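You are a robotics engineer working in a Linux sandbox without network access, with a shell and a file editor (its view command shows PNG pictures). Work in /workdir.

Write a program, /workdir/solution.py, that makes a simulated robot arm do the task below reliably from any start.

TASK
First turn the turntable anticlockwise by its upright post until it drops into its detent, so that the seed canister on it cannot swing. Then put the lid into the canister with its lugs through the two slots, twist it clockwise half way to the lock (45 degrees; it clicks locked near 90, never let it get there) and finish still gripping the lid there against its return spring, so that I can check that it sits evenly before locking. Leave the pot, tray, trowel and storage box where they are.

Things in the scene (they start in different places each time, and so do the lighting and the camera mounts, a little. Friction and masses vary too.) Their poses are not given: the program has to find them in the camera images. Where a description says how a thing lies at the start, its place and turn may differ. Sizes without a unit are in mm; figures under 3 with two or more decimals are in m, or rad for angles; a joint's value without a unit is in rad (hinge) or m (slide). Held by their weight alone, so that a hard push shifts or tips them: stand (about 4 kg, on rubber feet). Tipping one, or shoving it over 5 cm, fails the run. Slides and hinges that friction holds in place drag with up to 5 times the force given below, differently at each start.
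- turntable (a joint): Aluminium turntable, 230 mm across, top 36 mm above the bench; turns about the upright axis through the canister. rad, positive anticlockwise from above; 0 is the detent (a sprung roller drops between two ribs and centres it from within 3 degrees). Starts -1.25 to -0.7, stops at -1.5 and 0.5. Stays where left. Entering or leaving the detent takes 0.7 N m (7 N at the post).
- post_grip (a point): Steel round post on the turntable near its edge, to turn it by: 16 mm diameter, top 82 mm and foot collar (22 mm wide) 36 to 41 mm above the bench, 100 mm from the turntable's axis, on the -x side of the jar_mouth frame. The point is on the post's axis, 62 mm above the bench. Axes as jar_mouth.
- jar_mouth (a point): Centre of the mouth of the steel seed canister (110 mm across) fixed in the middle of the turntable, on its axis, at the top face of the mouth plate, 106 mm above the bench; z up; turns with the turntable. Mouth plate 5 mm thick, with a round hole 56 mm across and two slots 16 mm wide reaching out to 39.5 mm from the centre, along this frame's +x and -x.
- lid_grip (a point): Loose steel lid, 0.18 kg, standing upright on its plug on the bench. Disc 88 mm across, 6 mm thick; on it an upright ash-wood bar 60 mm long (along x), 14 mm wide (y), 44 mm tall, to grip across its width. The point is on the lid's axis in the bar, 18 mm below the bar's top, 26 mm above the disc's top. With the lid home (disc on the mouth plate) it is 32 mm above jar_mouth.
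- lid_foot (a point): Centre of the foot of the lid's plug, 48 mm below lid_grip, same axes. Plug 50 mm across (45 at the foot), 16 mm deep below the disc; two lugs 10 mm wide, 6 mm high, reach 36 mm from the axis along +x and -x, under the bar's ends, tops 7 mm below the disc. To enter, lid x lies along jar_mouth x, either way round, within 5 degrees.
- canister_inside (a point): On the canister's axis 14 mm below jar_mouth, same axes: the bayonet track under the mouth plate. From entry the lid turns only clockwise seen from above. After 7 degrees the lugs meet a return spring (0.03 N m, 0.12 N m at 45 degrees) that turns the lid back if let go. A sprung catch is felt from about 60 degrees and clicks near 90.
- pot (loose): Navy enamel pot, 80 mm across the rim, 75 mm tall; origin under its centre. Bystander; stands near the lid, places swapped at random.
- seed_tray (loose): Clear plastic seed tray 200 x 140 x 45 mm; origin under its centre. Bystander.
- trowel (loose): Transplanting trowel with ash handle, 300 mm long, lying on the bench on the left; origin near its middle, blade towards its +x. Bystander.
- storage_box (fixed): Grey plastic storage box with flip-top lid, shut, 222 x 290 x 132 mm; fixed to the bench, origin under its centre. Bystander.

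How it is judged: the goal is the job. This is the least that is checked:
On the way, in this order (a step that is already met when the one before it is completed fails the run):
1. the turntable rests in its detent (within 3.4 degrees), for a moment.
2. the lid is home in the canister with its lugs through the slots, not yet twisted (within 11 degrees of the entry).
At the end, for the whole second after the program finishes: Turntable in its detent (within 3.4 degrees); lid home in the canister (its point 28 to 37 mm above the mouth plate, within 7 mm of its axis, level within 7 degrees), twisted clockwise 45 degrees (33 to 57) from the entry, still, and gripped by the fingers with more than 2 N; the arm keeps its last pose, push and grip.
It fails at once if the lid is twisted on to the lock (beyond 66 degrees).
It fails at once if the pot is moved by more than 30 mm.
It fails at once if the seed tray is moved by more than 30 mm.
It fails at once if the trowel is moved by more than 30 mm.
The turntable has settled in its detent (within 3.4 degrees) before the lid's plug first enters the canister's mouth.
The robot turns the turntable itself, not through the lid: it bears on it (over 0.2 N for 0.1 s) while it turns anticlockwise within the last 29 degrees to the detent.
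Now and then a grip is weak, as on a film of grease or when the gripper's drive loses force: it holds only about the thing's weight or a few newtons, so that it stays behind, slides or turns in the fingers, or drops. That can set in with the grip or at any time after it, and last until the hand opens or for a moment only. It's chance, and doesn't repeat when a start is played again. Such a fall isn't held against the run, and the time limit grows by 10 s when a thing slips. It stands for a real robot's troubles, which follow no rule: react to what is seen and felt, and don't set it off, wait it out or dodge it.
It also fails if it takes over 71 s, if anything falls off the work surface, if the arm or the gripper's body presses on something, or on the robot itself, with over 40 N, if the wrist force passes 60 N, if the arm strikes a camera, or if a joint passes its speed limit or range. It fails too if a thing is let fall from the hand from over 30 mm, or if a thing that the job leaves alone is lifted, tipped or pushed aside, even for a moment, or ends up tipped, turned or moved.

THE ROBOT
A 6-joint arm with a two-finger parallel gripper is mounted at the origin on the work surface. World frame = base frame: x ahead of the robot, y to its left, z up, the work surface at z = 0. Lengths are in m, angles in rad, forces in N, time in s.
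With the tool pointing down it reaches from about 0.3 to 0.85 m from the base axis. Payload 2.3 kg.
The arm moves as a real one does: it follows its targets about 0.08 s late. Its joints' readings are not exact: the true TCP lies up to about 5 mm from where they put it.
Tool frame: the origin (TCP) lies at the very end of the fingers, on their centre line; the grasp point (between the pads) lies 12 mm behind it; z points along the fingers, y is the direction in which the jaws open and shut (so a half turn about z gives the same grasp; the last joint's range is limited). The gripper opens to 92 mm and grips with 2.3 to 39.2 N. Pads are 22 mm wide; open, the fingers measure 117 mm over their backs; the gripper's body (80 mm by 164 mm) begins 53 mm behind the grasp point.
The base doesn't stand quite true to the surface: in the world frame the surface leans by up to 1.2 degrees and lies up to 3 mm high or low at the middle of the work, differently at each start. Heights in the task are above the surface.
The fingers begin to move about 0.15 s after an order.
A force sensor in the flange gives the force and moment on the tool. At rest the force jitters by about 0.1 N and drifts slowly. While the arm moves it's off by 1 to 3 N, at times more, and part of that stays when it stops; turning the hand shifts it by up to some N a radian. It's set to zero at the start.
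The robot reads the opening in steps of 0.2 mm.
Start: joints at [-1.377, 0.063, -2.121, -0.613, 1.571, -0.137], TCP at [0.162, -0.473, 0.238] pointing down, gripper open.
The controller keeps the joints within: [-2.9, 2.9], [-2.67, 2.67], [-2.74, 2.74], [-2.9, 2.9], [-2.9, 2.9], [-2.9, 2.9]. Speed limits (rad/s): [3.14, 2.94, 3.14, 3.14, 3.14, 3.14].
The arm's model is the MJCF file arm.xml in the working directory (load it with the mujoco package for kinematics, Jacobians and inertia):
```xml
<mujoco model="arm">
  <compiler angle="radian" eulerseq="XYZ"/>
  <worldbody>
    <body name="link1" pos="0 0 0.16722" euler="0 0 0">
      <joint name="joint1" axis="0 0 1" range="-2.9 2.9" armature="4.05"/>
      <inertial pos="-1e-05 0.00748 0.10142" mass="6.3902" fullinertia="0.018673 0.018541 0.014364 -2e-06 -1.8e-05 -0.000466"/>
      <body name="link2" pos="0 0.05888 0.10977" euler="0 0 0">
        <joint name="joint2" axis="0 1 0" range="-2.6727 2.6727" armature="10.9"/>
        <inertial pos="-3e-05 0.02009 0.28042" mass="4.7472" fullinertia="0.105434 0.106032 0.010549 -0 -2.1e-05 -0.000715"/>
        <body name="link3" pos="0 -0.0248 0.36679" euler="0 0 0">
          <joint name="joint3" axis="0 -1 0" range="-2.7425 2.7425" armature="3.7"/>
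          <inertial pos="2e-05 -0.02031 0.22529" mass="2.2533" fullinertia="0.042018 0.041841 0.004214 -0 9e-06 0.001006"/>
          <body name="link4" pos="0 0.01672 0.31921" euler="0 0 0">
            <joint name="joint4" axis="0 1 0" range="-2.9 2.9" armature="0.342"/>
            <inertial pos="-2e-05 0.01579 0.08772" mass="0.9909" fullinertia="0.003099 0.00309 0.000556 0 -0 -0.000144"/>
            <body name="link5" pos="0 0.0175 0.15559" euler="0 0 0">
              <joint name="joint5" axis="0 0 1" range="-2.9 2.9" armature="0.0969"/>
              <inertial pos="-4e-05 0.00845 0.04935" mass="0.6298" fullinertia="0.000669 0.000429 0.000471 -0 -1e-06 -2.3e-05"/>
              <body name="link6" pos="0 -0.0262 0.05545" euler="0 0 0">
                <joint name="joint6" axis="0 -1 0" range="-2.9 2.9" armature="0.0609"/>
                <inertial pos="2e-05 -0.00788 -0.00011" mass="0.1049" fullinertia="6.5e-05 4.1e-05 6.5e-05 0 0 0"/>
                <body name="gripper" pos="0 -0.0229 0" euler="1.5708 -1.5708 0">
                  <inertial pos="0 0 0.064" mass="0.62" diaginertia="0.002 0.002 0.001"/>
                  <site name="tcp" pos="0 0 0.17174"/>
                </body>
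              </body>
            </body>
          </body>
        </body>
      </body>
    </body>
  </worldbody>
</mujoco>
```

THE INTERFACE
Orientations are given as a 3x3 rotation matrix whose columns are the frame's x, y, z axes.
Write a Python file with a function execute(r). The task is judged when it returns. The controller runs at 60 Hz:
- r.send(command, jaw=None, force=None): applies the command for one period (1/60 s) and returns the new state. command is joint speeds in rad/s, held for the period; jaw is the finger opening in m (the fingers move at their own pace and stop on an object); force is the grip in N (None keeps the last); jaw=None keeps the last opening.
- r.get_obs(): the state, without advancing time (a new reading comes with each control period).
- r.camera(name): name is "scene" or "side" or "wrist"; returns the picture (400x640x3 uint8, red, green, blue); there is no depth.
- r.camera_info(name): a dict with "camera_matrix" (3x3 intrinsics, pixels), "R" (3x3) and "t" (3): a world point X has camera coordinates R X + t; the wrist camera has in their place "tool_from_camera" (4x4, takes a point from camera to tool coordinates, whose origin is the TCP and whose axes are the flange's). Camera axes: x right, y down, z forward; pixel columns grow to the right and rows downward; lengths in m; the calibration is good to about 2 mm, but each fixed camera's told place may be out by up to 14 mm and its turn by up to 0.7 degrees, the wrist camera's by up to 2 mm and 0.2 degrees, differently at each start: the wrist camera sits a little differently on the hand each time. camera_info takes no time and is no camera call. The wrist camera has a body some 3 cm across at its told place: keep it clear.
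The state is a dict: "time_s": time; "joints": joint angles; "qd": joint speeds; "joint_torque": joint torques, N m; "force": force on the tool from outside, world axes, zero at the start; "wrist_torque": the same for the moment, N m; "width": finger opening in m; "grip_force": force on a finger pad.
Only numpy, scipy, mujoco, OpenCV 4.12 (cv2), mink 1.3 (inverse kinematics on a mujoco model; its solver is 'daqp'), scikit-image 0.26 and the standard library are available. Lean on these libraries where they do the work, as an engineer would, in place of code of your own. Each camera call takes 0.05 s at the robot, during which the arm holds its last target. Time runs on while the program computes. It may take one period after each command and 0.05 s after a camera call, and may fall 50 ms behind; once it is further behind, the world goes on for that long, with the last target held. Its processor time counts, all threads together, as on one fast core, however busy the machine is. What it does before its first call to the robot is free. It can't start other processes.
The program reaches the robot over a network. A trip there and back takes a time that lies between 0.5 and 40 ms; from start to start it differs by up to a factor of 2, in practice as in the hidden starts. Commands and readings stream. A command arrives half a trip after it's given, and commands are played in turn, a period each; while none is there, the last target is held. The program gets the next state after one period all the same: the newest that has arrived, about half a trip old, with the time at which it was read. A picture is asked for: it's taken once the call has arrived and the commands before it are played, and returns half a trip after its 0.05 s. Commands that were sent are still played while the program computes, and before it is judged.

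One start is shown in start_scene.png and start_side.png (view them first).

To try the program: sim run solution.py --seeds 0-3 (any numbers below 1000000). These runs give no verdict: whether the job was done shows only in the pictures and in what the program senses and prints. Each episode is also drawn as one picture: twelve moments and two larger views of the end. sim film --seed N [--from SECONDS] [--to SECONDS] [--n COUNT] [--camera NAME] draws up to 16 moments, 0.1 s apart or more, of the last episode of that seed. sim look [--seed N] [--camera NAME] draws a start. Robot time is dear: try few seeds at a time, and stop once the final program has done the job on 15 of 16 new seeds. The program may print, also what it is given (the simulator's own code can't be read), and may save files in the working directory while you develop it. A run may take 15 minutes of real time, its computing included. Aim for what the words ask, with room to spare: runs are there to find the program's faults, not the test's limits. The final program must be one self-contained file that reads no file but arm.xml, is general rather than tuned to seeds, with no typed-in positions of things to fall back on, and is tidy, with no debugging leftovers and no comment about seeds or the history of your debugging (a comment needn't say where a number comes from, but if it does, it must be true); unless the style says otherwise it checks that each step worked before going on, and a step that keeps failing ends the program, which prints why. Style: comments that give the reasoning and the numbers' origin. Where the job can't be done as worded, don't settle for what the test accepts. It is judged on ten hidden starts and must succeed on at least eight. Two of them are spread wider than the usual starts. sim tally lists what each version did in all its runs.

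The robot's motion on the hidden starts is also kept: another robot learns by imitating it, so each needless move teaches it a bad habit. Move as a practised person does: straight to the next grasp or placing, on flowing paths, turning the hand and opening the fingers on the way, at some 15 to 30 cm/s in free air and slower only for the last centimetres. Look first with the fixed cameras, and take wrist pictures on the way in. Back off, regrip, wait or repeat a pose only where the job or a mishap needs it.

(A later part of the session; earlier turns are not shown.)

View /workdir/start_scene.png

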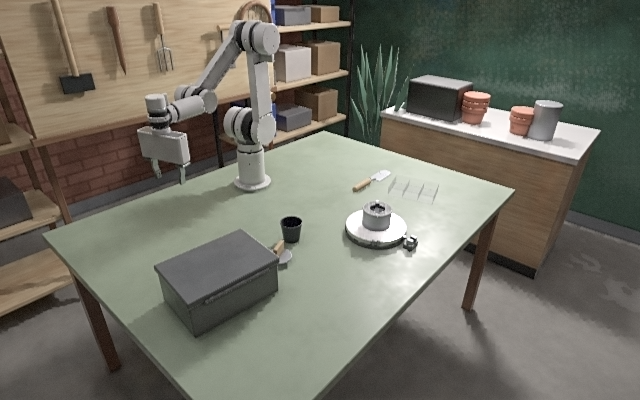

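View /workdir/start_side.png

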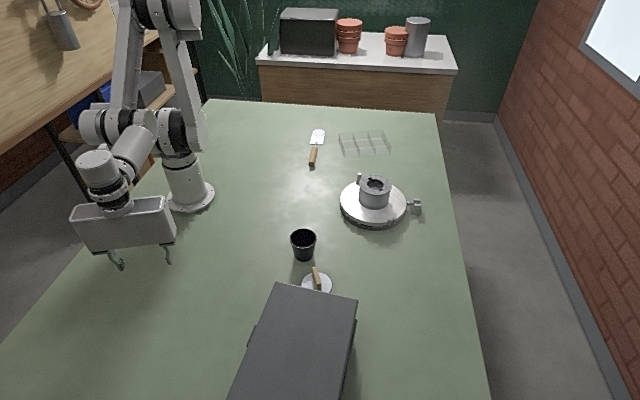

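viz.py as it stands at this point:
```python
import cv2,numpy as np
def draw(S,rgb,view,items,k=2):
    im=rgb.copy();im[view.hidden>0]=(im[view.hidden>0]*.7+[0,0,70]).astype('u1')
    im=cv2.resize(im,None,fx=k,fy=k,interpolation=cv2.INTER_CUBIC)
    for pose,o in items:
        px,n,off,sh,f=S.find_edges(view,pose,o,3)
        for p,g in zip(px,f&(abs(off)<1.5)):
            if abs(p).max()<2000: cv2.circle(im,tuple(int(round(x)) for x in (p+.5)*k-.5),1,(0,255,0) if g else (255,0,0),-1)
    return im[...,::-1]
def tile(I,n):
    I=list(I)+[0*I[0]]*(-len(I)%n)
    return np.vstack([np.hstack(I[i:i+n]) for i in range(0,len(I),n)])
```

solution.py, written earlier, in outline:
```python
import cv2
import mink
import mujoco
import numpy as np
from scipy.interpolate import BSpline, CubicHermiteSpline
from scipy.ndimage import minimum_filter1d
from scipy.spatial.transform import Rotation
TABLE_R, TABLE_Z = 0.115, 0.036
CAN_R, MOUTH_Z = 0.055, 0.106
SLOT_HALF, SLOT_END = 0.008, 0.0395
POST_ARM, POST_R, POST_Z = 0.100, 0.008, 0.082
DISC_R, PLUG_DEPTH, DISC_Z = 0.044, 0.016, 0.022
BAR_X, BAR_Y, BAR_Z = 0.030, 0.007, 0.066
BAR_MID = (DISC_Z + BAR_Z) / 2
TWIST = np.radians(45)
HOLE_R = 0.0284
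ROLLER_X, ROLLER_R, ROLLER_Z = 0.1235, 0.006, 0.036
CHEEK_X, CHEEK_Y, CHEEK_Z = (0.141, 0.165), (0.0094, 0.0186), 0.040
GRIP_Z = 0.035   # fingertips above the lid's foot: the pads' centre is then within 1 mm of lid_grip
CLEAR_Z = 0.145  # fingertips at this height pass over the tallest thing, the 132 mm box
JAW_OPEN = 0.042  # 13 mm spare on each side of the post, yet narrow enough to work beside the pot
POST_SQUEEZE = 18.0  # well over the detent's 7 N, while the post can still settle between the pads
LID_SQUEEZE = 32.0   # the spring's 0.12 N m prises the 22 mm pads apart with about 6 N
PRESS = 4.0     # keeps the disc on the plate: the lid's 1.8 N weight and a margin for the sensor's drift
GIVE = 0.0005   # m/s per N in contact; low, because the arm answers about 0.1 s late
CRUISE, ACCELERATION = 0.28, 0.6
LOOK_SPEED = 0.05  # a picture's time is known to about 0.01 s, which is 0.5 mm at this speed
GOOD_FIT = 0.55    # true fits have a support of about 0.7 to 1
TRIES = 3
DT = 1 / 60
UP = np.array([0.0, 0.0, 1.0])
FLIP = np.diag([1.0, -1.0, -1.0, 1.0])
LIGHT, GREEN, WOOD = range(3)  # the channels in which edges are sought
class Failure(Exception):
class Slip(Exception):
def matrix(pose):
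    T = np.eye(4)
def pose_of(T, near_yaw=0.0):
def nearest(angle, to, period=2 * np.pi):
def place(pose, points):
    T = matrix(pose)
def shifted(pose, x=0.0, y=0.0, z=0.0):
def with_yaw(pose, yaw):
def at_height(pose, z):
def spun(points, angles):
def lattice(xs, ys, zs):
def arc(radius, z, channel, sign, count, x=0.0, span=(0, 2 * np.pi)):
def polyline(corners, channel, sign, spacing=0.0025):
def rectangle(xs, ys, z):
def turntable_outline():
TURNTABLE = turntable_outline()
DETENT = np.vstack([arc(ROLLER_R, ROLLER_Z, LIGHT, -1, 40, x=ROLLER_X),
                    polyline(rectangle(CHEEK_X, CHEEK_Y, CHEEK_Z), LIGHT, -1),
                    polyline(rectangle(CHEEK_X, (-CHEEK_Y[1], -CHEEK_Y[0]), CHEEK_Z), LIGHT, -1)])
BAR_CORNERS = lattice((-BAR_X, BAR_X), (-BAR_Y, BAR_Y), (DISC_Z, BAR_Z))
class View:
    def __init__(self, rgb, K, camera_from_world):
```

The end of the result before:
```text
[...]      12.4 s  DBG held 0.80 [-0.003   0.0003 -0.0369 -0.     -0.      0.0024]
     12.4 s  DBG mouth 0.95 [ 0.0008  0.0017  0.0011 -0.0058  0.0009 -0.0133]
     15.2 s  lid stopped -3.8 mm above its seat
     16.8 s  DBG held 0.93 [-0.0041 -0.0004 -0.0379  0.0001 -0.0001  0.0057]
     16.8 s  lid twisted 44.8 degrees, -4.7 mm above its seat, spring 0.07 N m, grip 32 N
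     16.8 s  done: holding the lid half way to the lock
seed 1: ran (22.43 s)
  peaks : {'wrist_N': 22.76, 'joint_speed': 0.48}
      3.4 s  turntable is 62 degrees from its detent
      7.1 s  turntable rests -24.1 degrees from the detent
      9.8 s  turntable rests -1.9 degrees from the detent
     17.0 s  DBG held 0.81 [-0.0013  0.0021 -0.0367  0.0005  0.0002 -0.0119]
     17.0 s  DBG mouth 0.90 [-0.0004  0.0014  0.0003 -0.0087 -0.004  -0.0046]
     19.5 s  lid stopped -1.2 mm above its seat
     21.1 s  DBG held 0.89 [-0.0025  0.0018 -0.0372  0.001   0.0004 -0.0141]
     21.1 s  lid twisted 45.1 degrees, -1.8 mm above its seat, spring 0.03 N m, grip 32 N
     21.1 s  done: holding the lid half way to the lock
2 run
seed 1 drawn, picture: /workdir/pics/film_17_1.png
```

```bash
cd /workdir; cat > lg.py <<'E'
import sys,pickle;from solution import *
np.set_printoptions(precision=1,suppress=True,linewidth=190,floatmode='fixed')
class R:
    def __init__(s,o):s.o=o
    def get_obs(s):return s.o
def load(n):
    d=pickle.load(open(f'd/r{n}.pkl','rb'));return d,Arm(R(d['L'][0][2]))
def view(a,i):
    class Q:
        k=0
        def get_obs(s):s.k+=1;return i['a'] if s.k==1 else i['b']
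        def camera(s,n):return i['im']
        def camera_info(s,n):return i['info']
    a.robot=Q();a.pose=i['pose'];return a.look()
if __name__=='__main__':
    d,a=load(sys.argv[1]);t0,t1=map(float,sys.argv[2:4])
    for p,j,o in [l for l in d['L'] if t0<=l[2]['time_s']<=t1][::int(sys.argv[4])]:
        a.pose=p;m=a.measured(o['joints']);Rm=matrix(m)[:3,:3]
        print(f"{o['time_s']:.2f}",p[:3]*1e3,f"{np.degrees(p[5]):.1f}",'err',(m-p)[:3]*1e3,f"{np.degrees(m[5]-p[5]):.1f}",'Fh',Rm.T@o['force'],'M',Rm.T@o['wrist_torque']*100,f"w {o['width']*1e3:.1f} g {o['grip_force']:.1f}",j)
E
python3 lg.py 1 4.4 10 4; echo; python3 lg.py 0 12.3 17 5
cat > sh.py <<'E'
import sys;from lg import *;from viz import tile
I=[]
for n in sys.argv[1:]:
    d,a=load(n)
    for i in d['I']:
        if i['n']=='wrist':
            im=i['im'][...,::-1].copy();cv2.putText(im,f"{n} {i['b']['time_s']:.1f}",(5,25),0,.8,(0,255,255),2);I.append(im)
cv2.imwrite('m.png',tile(I,3))
E
python3 sh.py 0 1
```

View /workdir/m.png

View /workdir/pics/film_17_1.png

```text
4.41 [414.9 295.5  77.8] -44.1 err [ 0.1  0.4 10.8] 0.0 Fh [-0.4  1.8  1.5] M [ 3.6 -1.0  2.7] w 42.0 g 0.0 0.042
4.47 [414.8 295.5  72.5] -44.1 err [-0.2  0.2  9.0] 0.0 Fh [-0.1  1.9  0.3] M [ 2.7 -0.3  1.5] w 42.0 g 0.0 0.042
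4.54 [414.8 295.5  67.2] -44.1 err [-0.8 -0.1  7.8] 0.0 Fh [-0.1  2.0  0.3] M [ 2.9 -0.1  3.3] w 42.0 g 0.0 0.042
4.61 [414.8 295.5  62.6] -44.1 err [-0.5  0.1  7.2] 0.0 Fh [0.0 1.9 0.5] M [1.8 0.0 2.6] w 42.0 g 0.0 0.0
4.67 [414.8 295.4  60.6] -44.1 err [-0.2  0.3  4.4] 0.0 Fh [ 0.3  1.7 -0.1] M [4.4 0.5 2.3] w 42.0 g 0.0 0.0
4.74 [414.8 295.4  60.5] -44.1 err [-0.6  0.1  0.2] 0.0 Fh [ 0.3  2.3 -0.1] M [ 2.4 -0.2  2.9] w 42.0 g 0.0 0.0
4.81 [414.8 295.4  60.5] -44.1 err [-0.9 -0.1 -1.6] 0.0 Fh [-0.2  2.0 -0.1] M [2.6 0.5 4.4] w 39.8 g 0.0 0.0
4.88 [414.8 295.4  60.5] -44.1 err [-0.5  0.1 -0.9] 0.0 Fh [-0.0  2.1  0.4] M [2.8 0.7 2.9] w 32.9 g 0.0 0.0
4.94 [414.8 295.4  60.5] -44.1 err [-0.1  0.4  0.3] 0.0 Fh [0.1 2.1 0.2] M [ 2.7 -0.9  1.6] w 24.5 g 0.0 0.0
5.01 [414.8 295.4  60.5] -44.1 err [-0.1  0.5  0.7] 0.0 Fh [-1.7 -1.2 -2.3] M [-49.5  24.9   1.0] w 16.1 g 1.4 0.0
5.08 [414.4 295.1  60.5] -43.9 err [0.3 0.8 0.8] -0.2 Fh [-0.6  3.2 -5.9] M [30.4  7.9 -0.3] w 15.5 g 18.0 0.0
5.14 [413.0 293.6  60.5] -42.6 err [1.8 2.4 0.7] -1.3 Fh [-1.4  3.5 -5.1] M [34.4 27.3 -5.0] w 15.5 g 18.0 0.0
5.21 [410.5 290.7  60.6] -40.5 err [3.9 4.8 0.7] -2.6 Fh [-3.5  3.8 -4.1] M [ 29.8  63.7 -14.3] w 15.5 g 18.0 0.0
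5.28 [407.0 286.4  60.6] -37.3 err [5.6 7.4 0.7] -4.0 Fh [-4.4  3.5 -1.8] M [ 20.2  86.5 -21.5] w 15.5 g 18.0 0.0
5.34 [402.9 280.6  60.6] -33.2 err [6.7 9.9 0.7] -5.3 Fh [-5.5  3.6 -1.6] M [ 32.0  97.9 -16.7] w 15.5 g 18.0 0.0
5.41 [398.5 273.3  60.7] -28.4 err [ 6.9 12.2  0.6] -6.5 Fh [-6.6  3.9 -1.9] M [ 34.4 115.1 -16.8] w 15.5 g 18.0 0.0
5.47 [394.8 265.7  60.7] -23.5 err [ 6.0 13.4  0.6] -6.8 Fh [-7.7  4.8  0.2] M [ 36.6 137.7 -15.1] w 15.5 g 18.0 0.0
5.54 [391.8 257.8  60.7] -18.6 err [ 4.5 13.8  0.6] -6.9 Fh [-7.4  5.7  2.5] M [ 42.6 153.3 -10.0] w 15.5 g 18.0 0.0
5.61 [389.4 249.6  60.8] -13.8 err [ 3.1 14.1  0.6] -6.9 Fh [-9.9  6.3  2.9] M [ 46.6 184.0  -8.6] w 15.5 g 18.0 0.0
5.67 [387.7 241.3  60.8] -8.9 err [ 1.7 14.6  0.6] -6.9 Fh [-12.4   6.8   5.8] M [ 47.9 236.2  -6.6] w 15.5 g 18.0 0.0
5.74 [386.8 232.9  60.8] -4.0 err [ 0.3 14.9  0.5] -6.9 Fh [-15.1   7.8   8.4] M [ 63.4 279.5  -3.6] w 15.5 g 18.0 0.0
5.81 [386.8 232.9  60.8] -4.0 err [-1.3  6.8  0.5] -2.2 Fh [-18.1   6.2  13.7] M [ 50.4 336.6   1.5] w 15.5 g 18.0 0.0
5.88 [386.8 232.9  60.8] -4.0 err [-2.1  1.8  0.5] -0.5 Fh [-13.1   7.2  11.6] M [ 68.8 250.3  22.3] w 15.5 g 18.0 0.042
5.94 [386.8 232.9  60.8] -4.0 err [-2.1  1.3  0.5] -0.1 Fh [-17.8   7.7  12.6] M [ 61.5 337.4  18.9] w 15.5 g 18.0 0.042
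6.01 [386.8 232.9  60.8] -4.0 err [-1.6  0.9  0.6] 0.0 Fh [ 0.5  5.3 -0.2] M [25.8 16.0  7.1] w 16.6 g 0.8 0.042
6.08 [386.8 232.9  60.8] -4.0 err [-0.1  0.0  1.0] 0.0 Fh [1.4 3.9 0.4] M [ 4.4 -3.0  6.5] w 22.5 g 0.0 0.042
6.22 [386.8 232.9  62.1] -4.0 err [ 0.8  0.2 -0.3] 0.0 Fh [ 1.0  4.4 -0.1] M [ 3.8 -1.6  7.6] w 39.6 g 0.0 0.042
6.29 [386.9 232.9  66.1] -4.0 err [ 0.7  0.2 -4.2] 0.0 Fh [ 1.0  4.4 -0.1] M [ 4.7 -2.6  7.4] w 41.3 g 0.0 0.042
6.36 [387.1 232.9  72.7] -4.0 err [ -0.7  -0.3 -10.1] -0.0 Fh [ 1.0  4.3 -0.9] M [ 3.4 -1.8  6.2] w 41.8 g 0.0 0.042
6.42 [387.7 232.8  81.9] -4.0 err [ -2.0  -0.6 -15.3] -0.0 Fh [ 1.7  4.7 -0.6] M [ 5.3 -0.2  8.1] w 42.0 g 0.0 0.042
6.49 [388.9 232.8  93.6] -4.0 err [ -3.0  -0.6 -19.3] -0.0 Fh [ 1.3  3.6 -1.2] M [ 3.3 -1.7  6.4] w 42.0 g 0.0 0.042
6.56 [391.4 232.6 107.9] -4.0 err [ -4.5  -0.5 -22.7] 0.0 Fh [ 1.0  4.4 -0.5] M [ 4.4 -0.8  7.8] w 42.0 g 0.0 0.042
6.62 [395.6 232.4 123.4] -4.0 err [ -6.9  -0.3 -24.9] 0.0 Fh [ 1.3  4.2 -0.8] M [ 4.2 -0.8  7.3] w 42.0 g 0.0 0.042
6.69 [400.7 232.0 136.3] -4.0 err [ -8.5   0.0 -21.8] 0.0 Fh [0.0 3.0 0.5] M [4.0 0.7 6.7] w 42.0 g 0.0 0.042
6.76 [406.0 231.7 146.1] -4.0 err [ -7.7   0.7 -14.3] 0.0 Fh [1.1 3.8 0.8] M [ 3.2 -1.2  6.4] w 42.0 g 0.0 0.042
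6.83 [410.9 231.3 153.1] -4.0 err [-5.5  1.4 -6.7] 0.0 Fh [ 0.6  4.2 -0.1] M [ 3.8 -1.9  6.8] w 42.0 g 0.0 0.042
6.89 [414.7 231.1 157.7] -4.0 err [-3.4  1.6 -1.7] 0.0 Fh [1.2 3.4 0.3] M [ 4.1 -2.4  7.4] w 42.0 g 0.0 0.042
6.96 [416.9 230.9 160.1] -4.0 err [-1.2  1.4  1.0] -0.0 Fh [0.5 4.4 0.5] M [ 3.4 -2.8  6.4] w 42.0 g 0.0 0.042
7.11 [417.4 230.9 160.5] -4.1 err [1.8 0.5 2.4] -0.0 Fh [1.0 4.4 0.4] M [ 4.3 -3.6  7.3] w 42.0 g 0.0 0.042
7.17 [415.9 231.1 158.7] -4.2 err [2.6 0.0 3.1] 0.1 Fh [ 0.9  4.2 -0.1] M [ 4.6 -1.7  6.9] w 42.0 g 0.0 0.042
7.24 [412.9 231.6 154.8] -4.4 err [ 4.6 -0.8  5.3] 0.3 Fh [ 1.3  3.7 -0.3] M [ 2.0 -3.9  6.9] w 42.0 g 0.0 0.042
7.31 [408.5 232.4 148.8] -4.8 err [ 7.6 -1.3  9.2] 0.4 Fh [1.2 3.8 1.0] M [ 4.8 -4.5  6.6] w 42.0 g 0.0 0.042
7.38 [402.7 233.4 140.5] -5.2 err [ 9.9 -1.5 13.0] 0.5 Fh [1.1 3.8 0.7] M [ 3.7 -4.2  6.3] w 42.0 g 0.0 0.042
7.44 [396.0 234.5 129.7] -5.8 err [11.2 -1.7 16.7] 0.6 Fh [1.0 4.2 1.1] M [ 3.5 -2.7  7.1] w 42.0 g 0.0 0.042
7.51 [389.8 235.6 117.1] -6.3 err [11.1 -1.7 20.1] 0.7 Fh [1.2 3.0 1.2] M [ 2.7 -2.2  6.6] w 42.0 g 0.0 0.042
7.58 [386.3 236.2 105.9] -6.5 err [ 7.8 -1.2 19.5] 0.5 Fh [0.7 3.7 0.6] M [ 3.6 -1.2  6.9] w 42.0 g 0.0 0.042
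7.64 [385.4 236.4  96.4] -6.6 err [ 2.2 -1.0 15.4] 0.2 Fh [0.0 3.5 0.3] M [ 4.2 -1.0  6.3] w 42.0 g 0.0 0.042
7.71 [385.3 236.4  87.4] -6.6 err [-1.6 -1.3 11.9] 0.1 Fh [ 0.8  3.8 -0.1] M [2.8 1.5 7.4] w 42.0 g 0.0 0.042
7.78 [385.2 236.4  80.9] -6.6 err [-1.9 -1.2  8.6] 0.0 Fh [1.0 3.6 0.5] M [ 5.2 -2.0  7.6] w 42.0 g 0.0 0.042
7.84 [385.1 236.5  75.6] -6.6 err [-1.4 -1.1  5.8] -0.0 Fh [0.5 4.6 0.2] M [ 3.8 -3.9  6.1] w 42.0 g 0.0 0.042
7.91 [385.0 236.5  70.3] -6.6 err [-1.3 -1.1  4.9] -0.0 Fh [0.9 3.6 0.1] M [ 2.6 -2.5  6.7] w 42.0 g 0.0 0.042
7.97 [384.9 236.5  65.1] -6.6 err [-0.7 -0.9  5.6] -0.0 Fh [1.4 4.0 0.5] M [ 3.5 -3.1  6.7] w 42.0 g 0.0 0.042
8.04 [384.9 236.5  61.8] -6.6 err [-0.3 -0.7  4.7] -0.0 Fh [0.6 3.7 0.2] M [ 3.4 -2.9  7.3] w 42.0 g 0.0 0.0
8.11 [384.9 236.5  61.0] -6.6 err [-0.6 -0.9  0.8] -0.1 Fh [1.2 3.9 0.1] M [ 3.4 -3.0  7.6] w 42.0 g 0.0 0.0
8.18 [384.9 236.5  61.0] -6.6 err [-1.2 -1.0 -2.4] -0.0 Fh [ 1.1  4.0 -0.1] M [ 3.1 -3.1  7.1] w 41.8 g 0.0 0.0
8.24 [384.9 236.5  61.0] -6.6 err [-1.1 -0.8 -2.4] -0.0 Fh [ 0.7  4.0 -0.2] M [ 3.9 -2.2  6.9] w 36.7 g 0.0 0.0
8.31 [384.9 236.5  61.0] -6.6 err [-0.4 -0.4 -0.9] -0.0 Fh [0.7 4.0 0.3] M [ 3.5 -2.1  6.3] w 29.0 g 0.0 0.0
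8.38 [384.9 236.5  61.0] -6.6 err [ 0.2 -0.1  0.5] -0.0 Fh [-1.5  1.1  0.6] M [-74.4  39.8   4.1] w 20.3 g 3.1 0.0
8.44 [384.9 236.5  61.0] -6.6 err [0.3 0.0 0.8] -0.0 Fh [ 5.0  4.7 -8.5] M [ 15.8 -80.1   3.3] w 15.5 g 18.0 0.0
8.51 [384.7 235.2  61.0] -5.9 err [0.4 1.3 0.8] -0.8 Fh [ 5.3  4.4 -8.1] M [ 14.5 -84.5   3.6] w 15.5 g 18.0 0.0
8.57 [384.5 232.3  61.0] -4.2 err [0.7 4.2 0.8] -1.9 Fh [ 3.3  5.4 -8.0] M [ 30.0 -42.7  -7.2] w 15.5 g 18.0 0.0
8.64 [384.2 227.8  61.0] -1.6 err [0.8 7.6 0.8] -3.2 Fh [-2.0  4.8 -2.2] M [ 10.9  48.9 -20.9] w 15.5 g 18.0 0.0
8.71 [384.3 221.6  61.0] 2.0 err [ 0.5 10.4  0.8] -4.5 Fh [-1.7  5.1 -0.6] M [ 16.4  53.4 -16.7] w 15.5 g 18.0 0.0
8.78 [384.6 216.0  60.9] 5.2 err [-0.1 10.7  0.8] -4.6 Fh [-1.6  5.1  0.4] M [ 12.2  57.1 -17.9] w 15.5 g 18.0 0.0
8.84 [385.1 212.0  60.9] 7.5 err [-0.6  8.5  0.8] -3.6 Fh [0.2 4.5 0.7] M [ 11.4  27.6 -10.4] w 15.5 g 18.0 0.0
8.91 [385.4 209.6  60.9] 8.9 err [-0.6  5.7  0.8] -2.4 Fh [-1.8  5.4  0.4] M [20.3 49.3 -4.4] w 15.5 g 18.0 0.0
8.97 [385.7 207.5  60.9] 10.1 err [-0.7  4.5  0.8] -1.9 Fh [-4.4  6.1  3.5] M [ 26.8 103.3  -1.1] w 15.5 g 18.0 0.0
9.04 [386.1 205.5  60.9] 11.3 err [-0.8  4.5  0.8] -1.7 Fh [-6.1  6.1  5.6] M [ 25.9 148.6  -5.4] w 15.5 g 18.0 0.0
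9.11 [386.6 203.4  60.8] 12.5 err [-0.9  4.7  0.8] -1.7 Fh [-7.6  5.7  7.4] M [ 21.2 169.7  -8.5] w 15.5 g 18.0 0.0
9.18 [387.0 201.4  60.8] 13.7 err [-1.2  5.8  0.9] -1.6 Fh [ 1.7 15.3 -2.6] M [182.2   7.2  -7.1] w 15.5 g 18.0 0.0
9.24 [387.6 199.3  60.8] 14.9 err [-1.3  6.2  0.8] -1.6 Fh [-5.6 13.3  5.1] M [141.1 143.0  -4.6] w 15.5 g 18.0 0.0
9.31 [388.1 197.3  60.8] 16.1 err [-1.4  6.0  0.8] -1.5 Fh [-5.7 11.7  5.9] M [115.0 147.3   1.0] w 15.5 g 18.0 0.0
9.38 [388.7 195.5  60.8] 17.2 err [-1.4  5.4  0.8] -1.4 Fh [-7.5  9.1  7.3] M [ 87.0 165.1   4.9] w 15.5 g 18.0 0.0
9.44 [388.8 195.1  60.8] 17.4 err [-1.0  3.5  0.8] -0.6 Fh [-8.5  8.3  9.5] M [ 61.1 191.6  11.6] w 15.5 g 18.0 0.0
9.51 [388.8 195.1  60.8] 17.4 err [-0.6  2.0  0.8] -0.0 Fh [-8.4  7.4  9.3] M [ 48.5 191.6  18.3] w 15.5 g 18.0 0.042
9.57 [388.8 195.1  60.8] 17.4 err [-0.5  1.7  0.8] 0.1 Fh [-8.8  7.6  9.9] M [ 44.9 204.3  18.1] w 15.5 g 18.0 0.042
9.64 [388.8 195.1  60.8] 17.4 err [-0.5  1.7  0.8] 0.1 Fh [-8.8  7.4  9.7] M [ 44.0 204.6  17.8] w 15.5 g 18.0 0.042
9.71 [388.8 195.1  60.8] 17.4 err [-0.2  1.3  0.9] 0.1 Fh [2.7 4.9 0.1] M [ 2.5 -3.6 10.2] w 19.2 g 0.0 0.042
9.85 [388.8 195.1  61.1] 17.4 err [0.2 0.9 0.6] 0.1 Fh [2.0 5.0 0.2] M [ 3.5 -3.2  9.2] w 36.0 g 0.0 0.042
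9.92 [388.8 195.1  63.7] 17.4 err [ 0.5  0.7 -1.9] 0.0 Fh [ 1.9  4.8 -0.3] M [ 4.5 -3.4  8.2] w 40.4 g 0.0 0.042
9.98 [388.8 195.1  69.0] 17.4 err [ 0.2  0.4 -6.9] 0.0 Fh [ 2.5  5.1 -0.5] M [ 4.0 -4.6  9.3] w 41.5 g 0.0 0.042

12.30 [555.6 -37.2 177.2] -18.8 err [-2.8 -8.7  2.1] -0.2 Fh [-4.4 -2.1 -2.6] M [-3.4 14.7  3.8] w 13.9 g 31.9 0.0
12.47 [557.4 -32.1 177.1] -18.9 err [-0.6 -2.8  1.0] 0.1 Fh [-4.1 -2.0 -2.2] M [-3.5 12.3  3.4] w 13.9 g 31.9 0.0
12.55 [560.5 -23.5 177.1] -19.0 err [ -3.2 -10.0   0.8] -0.0 Fh [-4.2 -3.4 -1.9] M [-17.8  14.3   3.8] w 13.9 g 31.9 0.0
12.63 [564.9 -11.1 176.9] -19.1 err [ -4.9 -15.6   1.4] -0.1 Fh [-4.6 -3.4 -1.5] M [-16.4  13.1   2.9] w 13.9 g 31.9 0.0
12.72 [570.7   5.0 176.2] -19.3 err [ -6.0 -19.5   2.1] 0.0 Fh [-4.3 -3.9 -2.6] M [-14.7  13.5   3.3] w 13.9 g 31.9 0.0
12.80 [575.7  19.0 175.0] -19.5 err [ -5.3 -17.8   2.8] 0.1 Fh [-4.5 -2.6 -2.1] M [-9.2 12.9  3.3] w 13.9 g 31.9 0.0
12.88 [579.3  29.1 173.4] -19.6 err [ -3.2 -12.4   3.3] 0.2 Fh [-4.6 -2.0 -1.9] M [-1.6 14.1  3.9] w 13.9 g 31.9 0.0
12.97 [581.5  35.1 171.3] -19.7 err [-1.3 -6.9  3.5] 0.2 Fh [-3.4 -2.2 -1.3] M [-1.1 12.4  2.9] w 13.9 g 31.9 0.0
13.05 [582.2  37.2 169.1] -19.7 err [-0.4 -2.2  2.8] 0.2 Fh [-3.8 -2.3 -2.2] M [-1.1 15.4  3.2] w 13.9 g 31.9 0.0
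13.13 [582.2  37.2 165.5] -19.7 err [0.3 0.2 4.0] 0.1 Fh [-4.3 -2.4 -2.0] M [-5.0 16.0  2.5] w 13.9 g 31.9 0.0
13.22 [582.2  37.2 161.6] -19.7 err [1.4 0.2 6.2] 0.0 Fh [-3.9 -2.8 -1.5] M [-7.5 11.4  2.4] w 13.9 g 31.9 0.0
13.30 [582.2  37.2 159.1] -19.7 err [1.1 0.2 4.6] 0.0 Fh [-3.5 -2.7 -2.6] M [-8.3 13.5  3.6] w 13.9 g 31.9 0.0
13.38 [582.3  37.2 156.6] -19.7 err [0.1 0.2 2.9] 0.0 Fh [-3.9 -2.4 -2.7] M [-8.1 13.8  3.0] w 13.9 g 31.9 0.0
13.47 [582.3  37.2 154.2] -19.7 err [0.2 0.2 3.0] 0.0 Fh [-4.4 -2.4 -2.1] M [-8.7 14.7  4.0] w 13.9 g 31.9 0.0
13.55 [582.3  37.2 152.1] -19.7 err [0.6 0.2 3.1] 0.0 Fh [-4.1 -2.3 -2.1] M [-7.5 14.1  3.4] w 13.9 g 31.9 0.0
13.63 [582.3  37.2 150.0] -19.7 err [0.7 0.1 3.1] 0.0 Fh [-4.0 -2.8 -2.2] M [-8.7 12.8  2.6] w 13.9 g 31.9 0.0
13.72 [582.3  37.2 147.9] -19.7 err [ 0.6 -0.0  3.1] 0.0 Fh [-4.1 -2.5 -2.2] M [-8.7 13.9  2.7] w 13.9 g 31.9 0.0
13.80 [582.3  37.2 145.8] -19.7 err [ 0.6 -0.1  3.0] -0.0 Fh [-4.0 -2.9 -1.7] M [-5.9 12.5  2.5] w 13.9 g 31.9 0.0
13.88 [582.3  37.2 143.8] -19.7 err [ 0.6 -0.1  3.0] -0.0 Fh [-4.1 -2.6 -2.2] M [-5.8 14.4  3.7] w 13.9 g 31.9 0.0
13.97 [582.3  37.2 141.7] -19.7 err [ 0.6 -0.1  3.0] -0.0 Fh [-4.5 -2.8 -1.6] M [-8.5 15.0  3.8] w 13.9 g 31.9 0.0
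14.05 [582.3  37.2 139.6] -19.7 err [ 0.5 -0.1  2.9] -0.0 Fh [-4.4 -2.3 -2.1] M [-6.6 12.6  2.7] w 13.9 g 31.9 0.0
14.13 [582.3  37.2 138.0] -19.7 err [ 0.5 -0.1  2.4] -0.0 Fh [-4.0 -2.4 -2.2] M [-7.9 14.3  4.7] w 13.9 g 31.9 0.0
14.22 [582.3  37.2 136.9] -19.7 err [ 0.4 -0.1  1.6] -0.0 Fh [-3.9 -2.7 -2.1] M [-6.8 14.6  1.7] w 13.9 g 31.9 0.0
14.30 [582.3  37.2 136.1] -19.7 err [ 0.4 -0.1  1.1] -0.0 Fh [-4.0 -2.4 -2.0] M [-8.2 13.6  4.0] w 13.9 g 31.9 0.0
14.38 [582.3  37.2 135.4] -19.7 err [ 0.5 -0.1  1.1] -0.0 Fh [-3.9 -2.8 -2.2] M [-7.3 13.5  3.0] w 13.9 g 31.9 0.0
14.47 [582.3  37.2 134.8] -19.7 err [ 0.6 -0.1  1.4] -0.0 Fh [-3.8 -2.8 -1.9] M [-9.4 14.4  3.5] w 13.9 g 31.9 0.0
14.55 [582.3  37.2 134.1] -19.7 err [ 0.6 -0.1  1.5] -0.0 Fh [-4.2 -2.8 -1.9] M [-9.1 16.0  3.4] w 13.9 g 31.9 0.0
14.63 [582.3  37.2 133.4] -19.7 err [ 0.6 -0.1  1.5] -0.0 Fh [-3.9 -3.0 -2.2] M [-8.6 14.3  2.2] w 13.9 g 31.9 0.0
14.72 [582.3  37.2 132.8] -19.7 err [ 0.6 -0.1  1.4] -0.0 Fh [-3.9 -2.7 -2.1] M [-7.8 13.4  3.7] w 13.9 g 31.9 0.0
14.80 [582.3  37.2 132.1] -19.7 err [ 0.6 -0.1  1.3] -0.0 Fh [-3.9 -2.7 -2.1] M [-7.7 12.8  3.1] w 13.9 g 31.9 0.0
14.88 [582.3  37.2 131.4] -19.7 err [ 0.6 -0.1  1.3] -0.0 Fh [-4.0 -2.8 -2.3] M [-7.5 12.7  3.2] w 13.9 g 31.9 0.0
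14.97 [582.3  37.2 130.8] -19.7 err [ 0.6 -0.1  1.3] -0.0 Fh [-4.0 -2.7 -1.9] M [-8.2 13.3  3.0] w 13.9 g 31.9 0.0
15.05 [582.3  37.2 130.1] -19.7 err [ 0.5 -0.1  1.3] -0.0 Fh [-3.9 -2.8 -1.7] M [-7.7 13.4  2.5] w 13.9 g 31.9 0.0
15.13 [582.3  37.2 129.4] -19.7 err [ 0.5 -0.1  1.3] -0.0 Fh [-4.3 -2.6 -1.9] M [-8.0 14.2  3.9] w 13.9 g 31.9 0.0
15.22 [582.3  37.2 128.9] -19.8 err [ 0.8 -0.1  1.5] 0.0 Fh [-5.0 -3.0  2.2] M [-8.1 53.7  5.2] w 13.9 g 31.9 0.0
15.30 [582.2  37.2 129.0] -21.2 err [ 1.1 -0.0  1.3] 1.3 Fh [-6.9 -4.3  6.1] M [-26.7 107.2  11.1] w 13.9 g 31.9 0.0
15.38 [582.1  37.0 129.2] -24.4 err [1.3 0.1 1.1] 3.3 Fh [-7.0 -5.0  6.2] M [-34.6 112.3  11.7] w 13.9 g 31.9 0.0
15.47 [582.0  36.9 129.4] -27.9 err [1.4 0.2 0.8] 4.0 Fh [-6.7 -4.3  7.0] M [-31.7 112.9  12.9] w 13.9 g 31.9 0.0
15.55 [581.8  36.7 129.6] -31.5 err [1.4 0.1 0.7] 4.2 Fh [-4.4 -5.6  5.3] M [-52.0  71.5  12.6] w 13.9 g 31.9 0.0
15.63 [581.7  36.6 129.7] -35.1 err [ 1.4 -0.1  0.7] 4.2 Fh [-2.9 -4.4  3.3] M [-52.1  41.8  11.5] w 13.9 g 31.9 0.0
15.72 [581.6  36.4 129.8] -38.7 err [ 1.4 -0.2  0.6] 4.2 Fh [-2.4 -4.4  3.7] M [-57.8  32.4  12.2] w 13.9 g 31.9 0.0
15.80 [581.5  36.3 129.8] -42.2 err [ 1.3 -0.3  0.5] 4.2 Fh [-2.6 -4.7  3.1] M [-64.2  30.2  12.8] w 13.9 g 31.9 0.0
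15.88 [581.3  36.2 129.9] -45.8 err [ 1.3 -0.4  0.5] 4.2 Fh [-1.4 -4.5  2.9] M [-69.5  20.9  13.2] w 13.9 g 31.9 0.0
15.97 [581.2  36.1 129.9] -49.4 err [ 1.3 -0.5  0.4] 4.2 Fh [-1.2 -4.7  2.8] M [-74.8  13.5  13.3] w 13.9 g 31.9 0.0
16.05 [581.0  36.0 130.0] -53.0 err [ 1.2 -0.5  0.4] 4.2 Fh [-0.6 -4.9  2.9] M [-69.7  10.6  14.8] w 13.9 g 31.9 0.0
16.13 [580.9  35.9 130.0] -56.5 err [ 1.2 -0.5  0.3] 4.2 Fh [-0.4 -4.2  2.5] M [-66.0   5.7  16.0] w 13.9 g 31.9 0.0
16.22 [580.7  35.8 130.0] -60.1 err [ 1.1 -0.5  0.3] 4.2 Fh [-0.0 -3.9  2.7] M [-59.7   4.1  16.1] w 13.9 g 31.9 0.0
16.30 [580.5  35.7 130.0] -63.3 err [ 1.1 -0.5  0.3] 3.8 Fh [ 0.8 -3.3  2.1] M [-54.3  -0.8  16.6] w 13.9 g 31.9 0.0
16.38 [580.5  35.7 130.1] -64.7 err [ 1.0 -0.5  0.2] 2.0 Fh [ 0.5 -2.9  2.1] M [-44.0  -2.5  15.7] w 13.9 g 31.9 0.0
16.47 [580.5  35.7 130.1] -64.7 err [ 0.9 -0.5  0.2] 0.4 Fh [ 0.6 -2.1  1.9] M [-33.8  -4.6  15.7] w 13.9 g 31.9 0.0
16.55 [580.5  35.7 130.1] -64.7 err [ 0.8 -0.4  0.3] 0.1 Fh [ 0.5 -1.3  0.9] M [-26.2 -11.4  16.2] w 13.9 g 31.9 0.0
16.63 [580.5  35.7 130.1] -64.7 err [ 0.8 -0.4  0.3] 0.0 Fh [ 1.1 -0.9 -0.1] M [-14.9 -20.0  12.4] w 13.9 g 31.9 0.0
16.80 [580.5  35.7 130.1] -64.7 err [ 0.6 -0.2  0.3] -0.0 Fh [ 0.5 -0.2 -1.3] M [ -4.3 -15.4  12.9] w 13.9 g 31.9 0.0
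```

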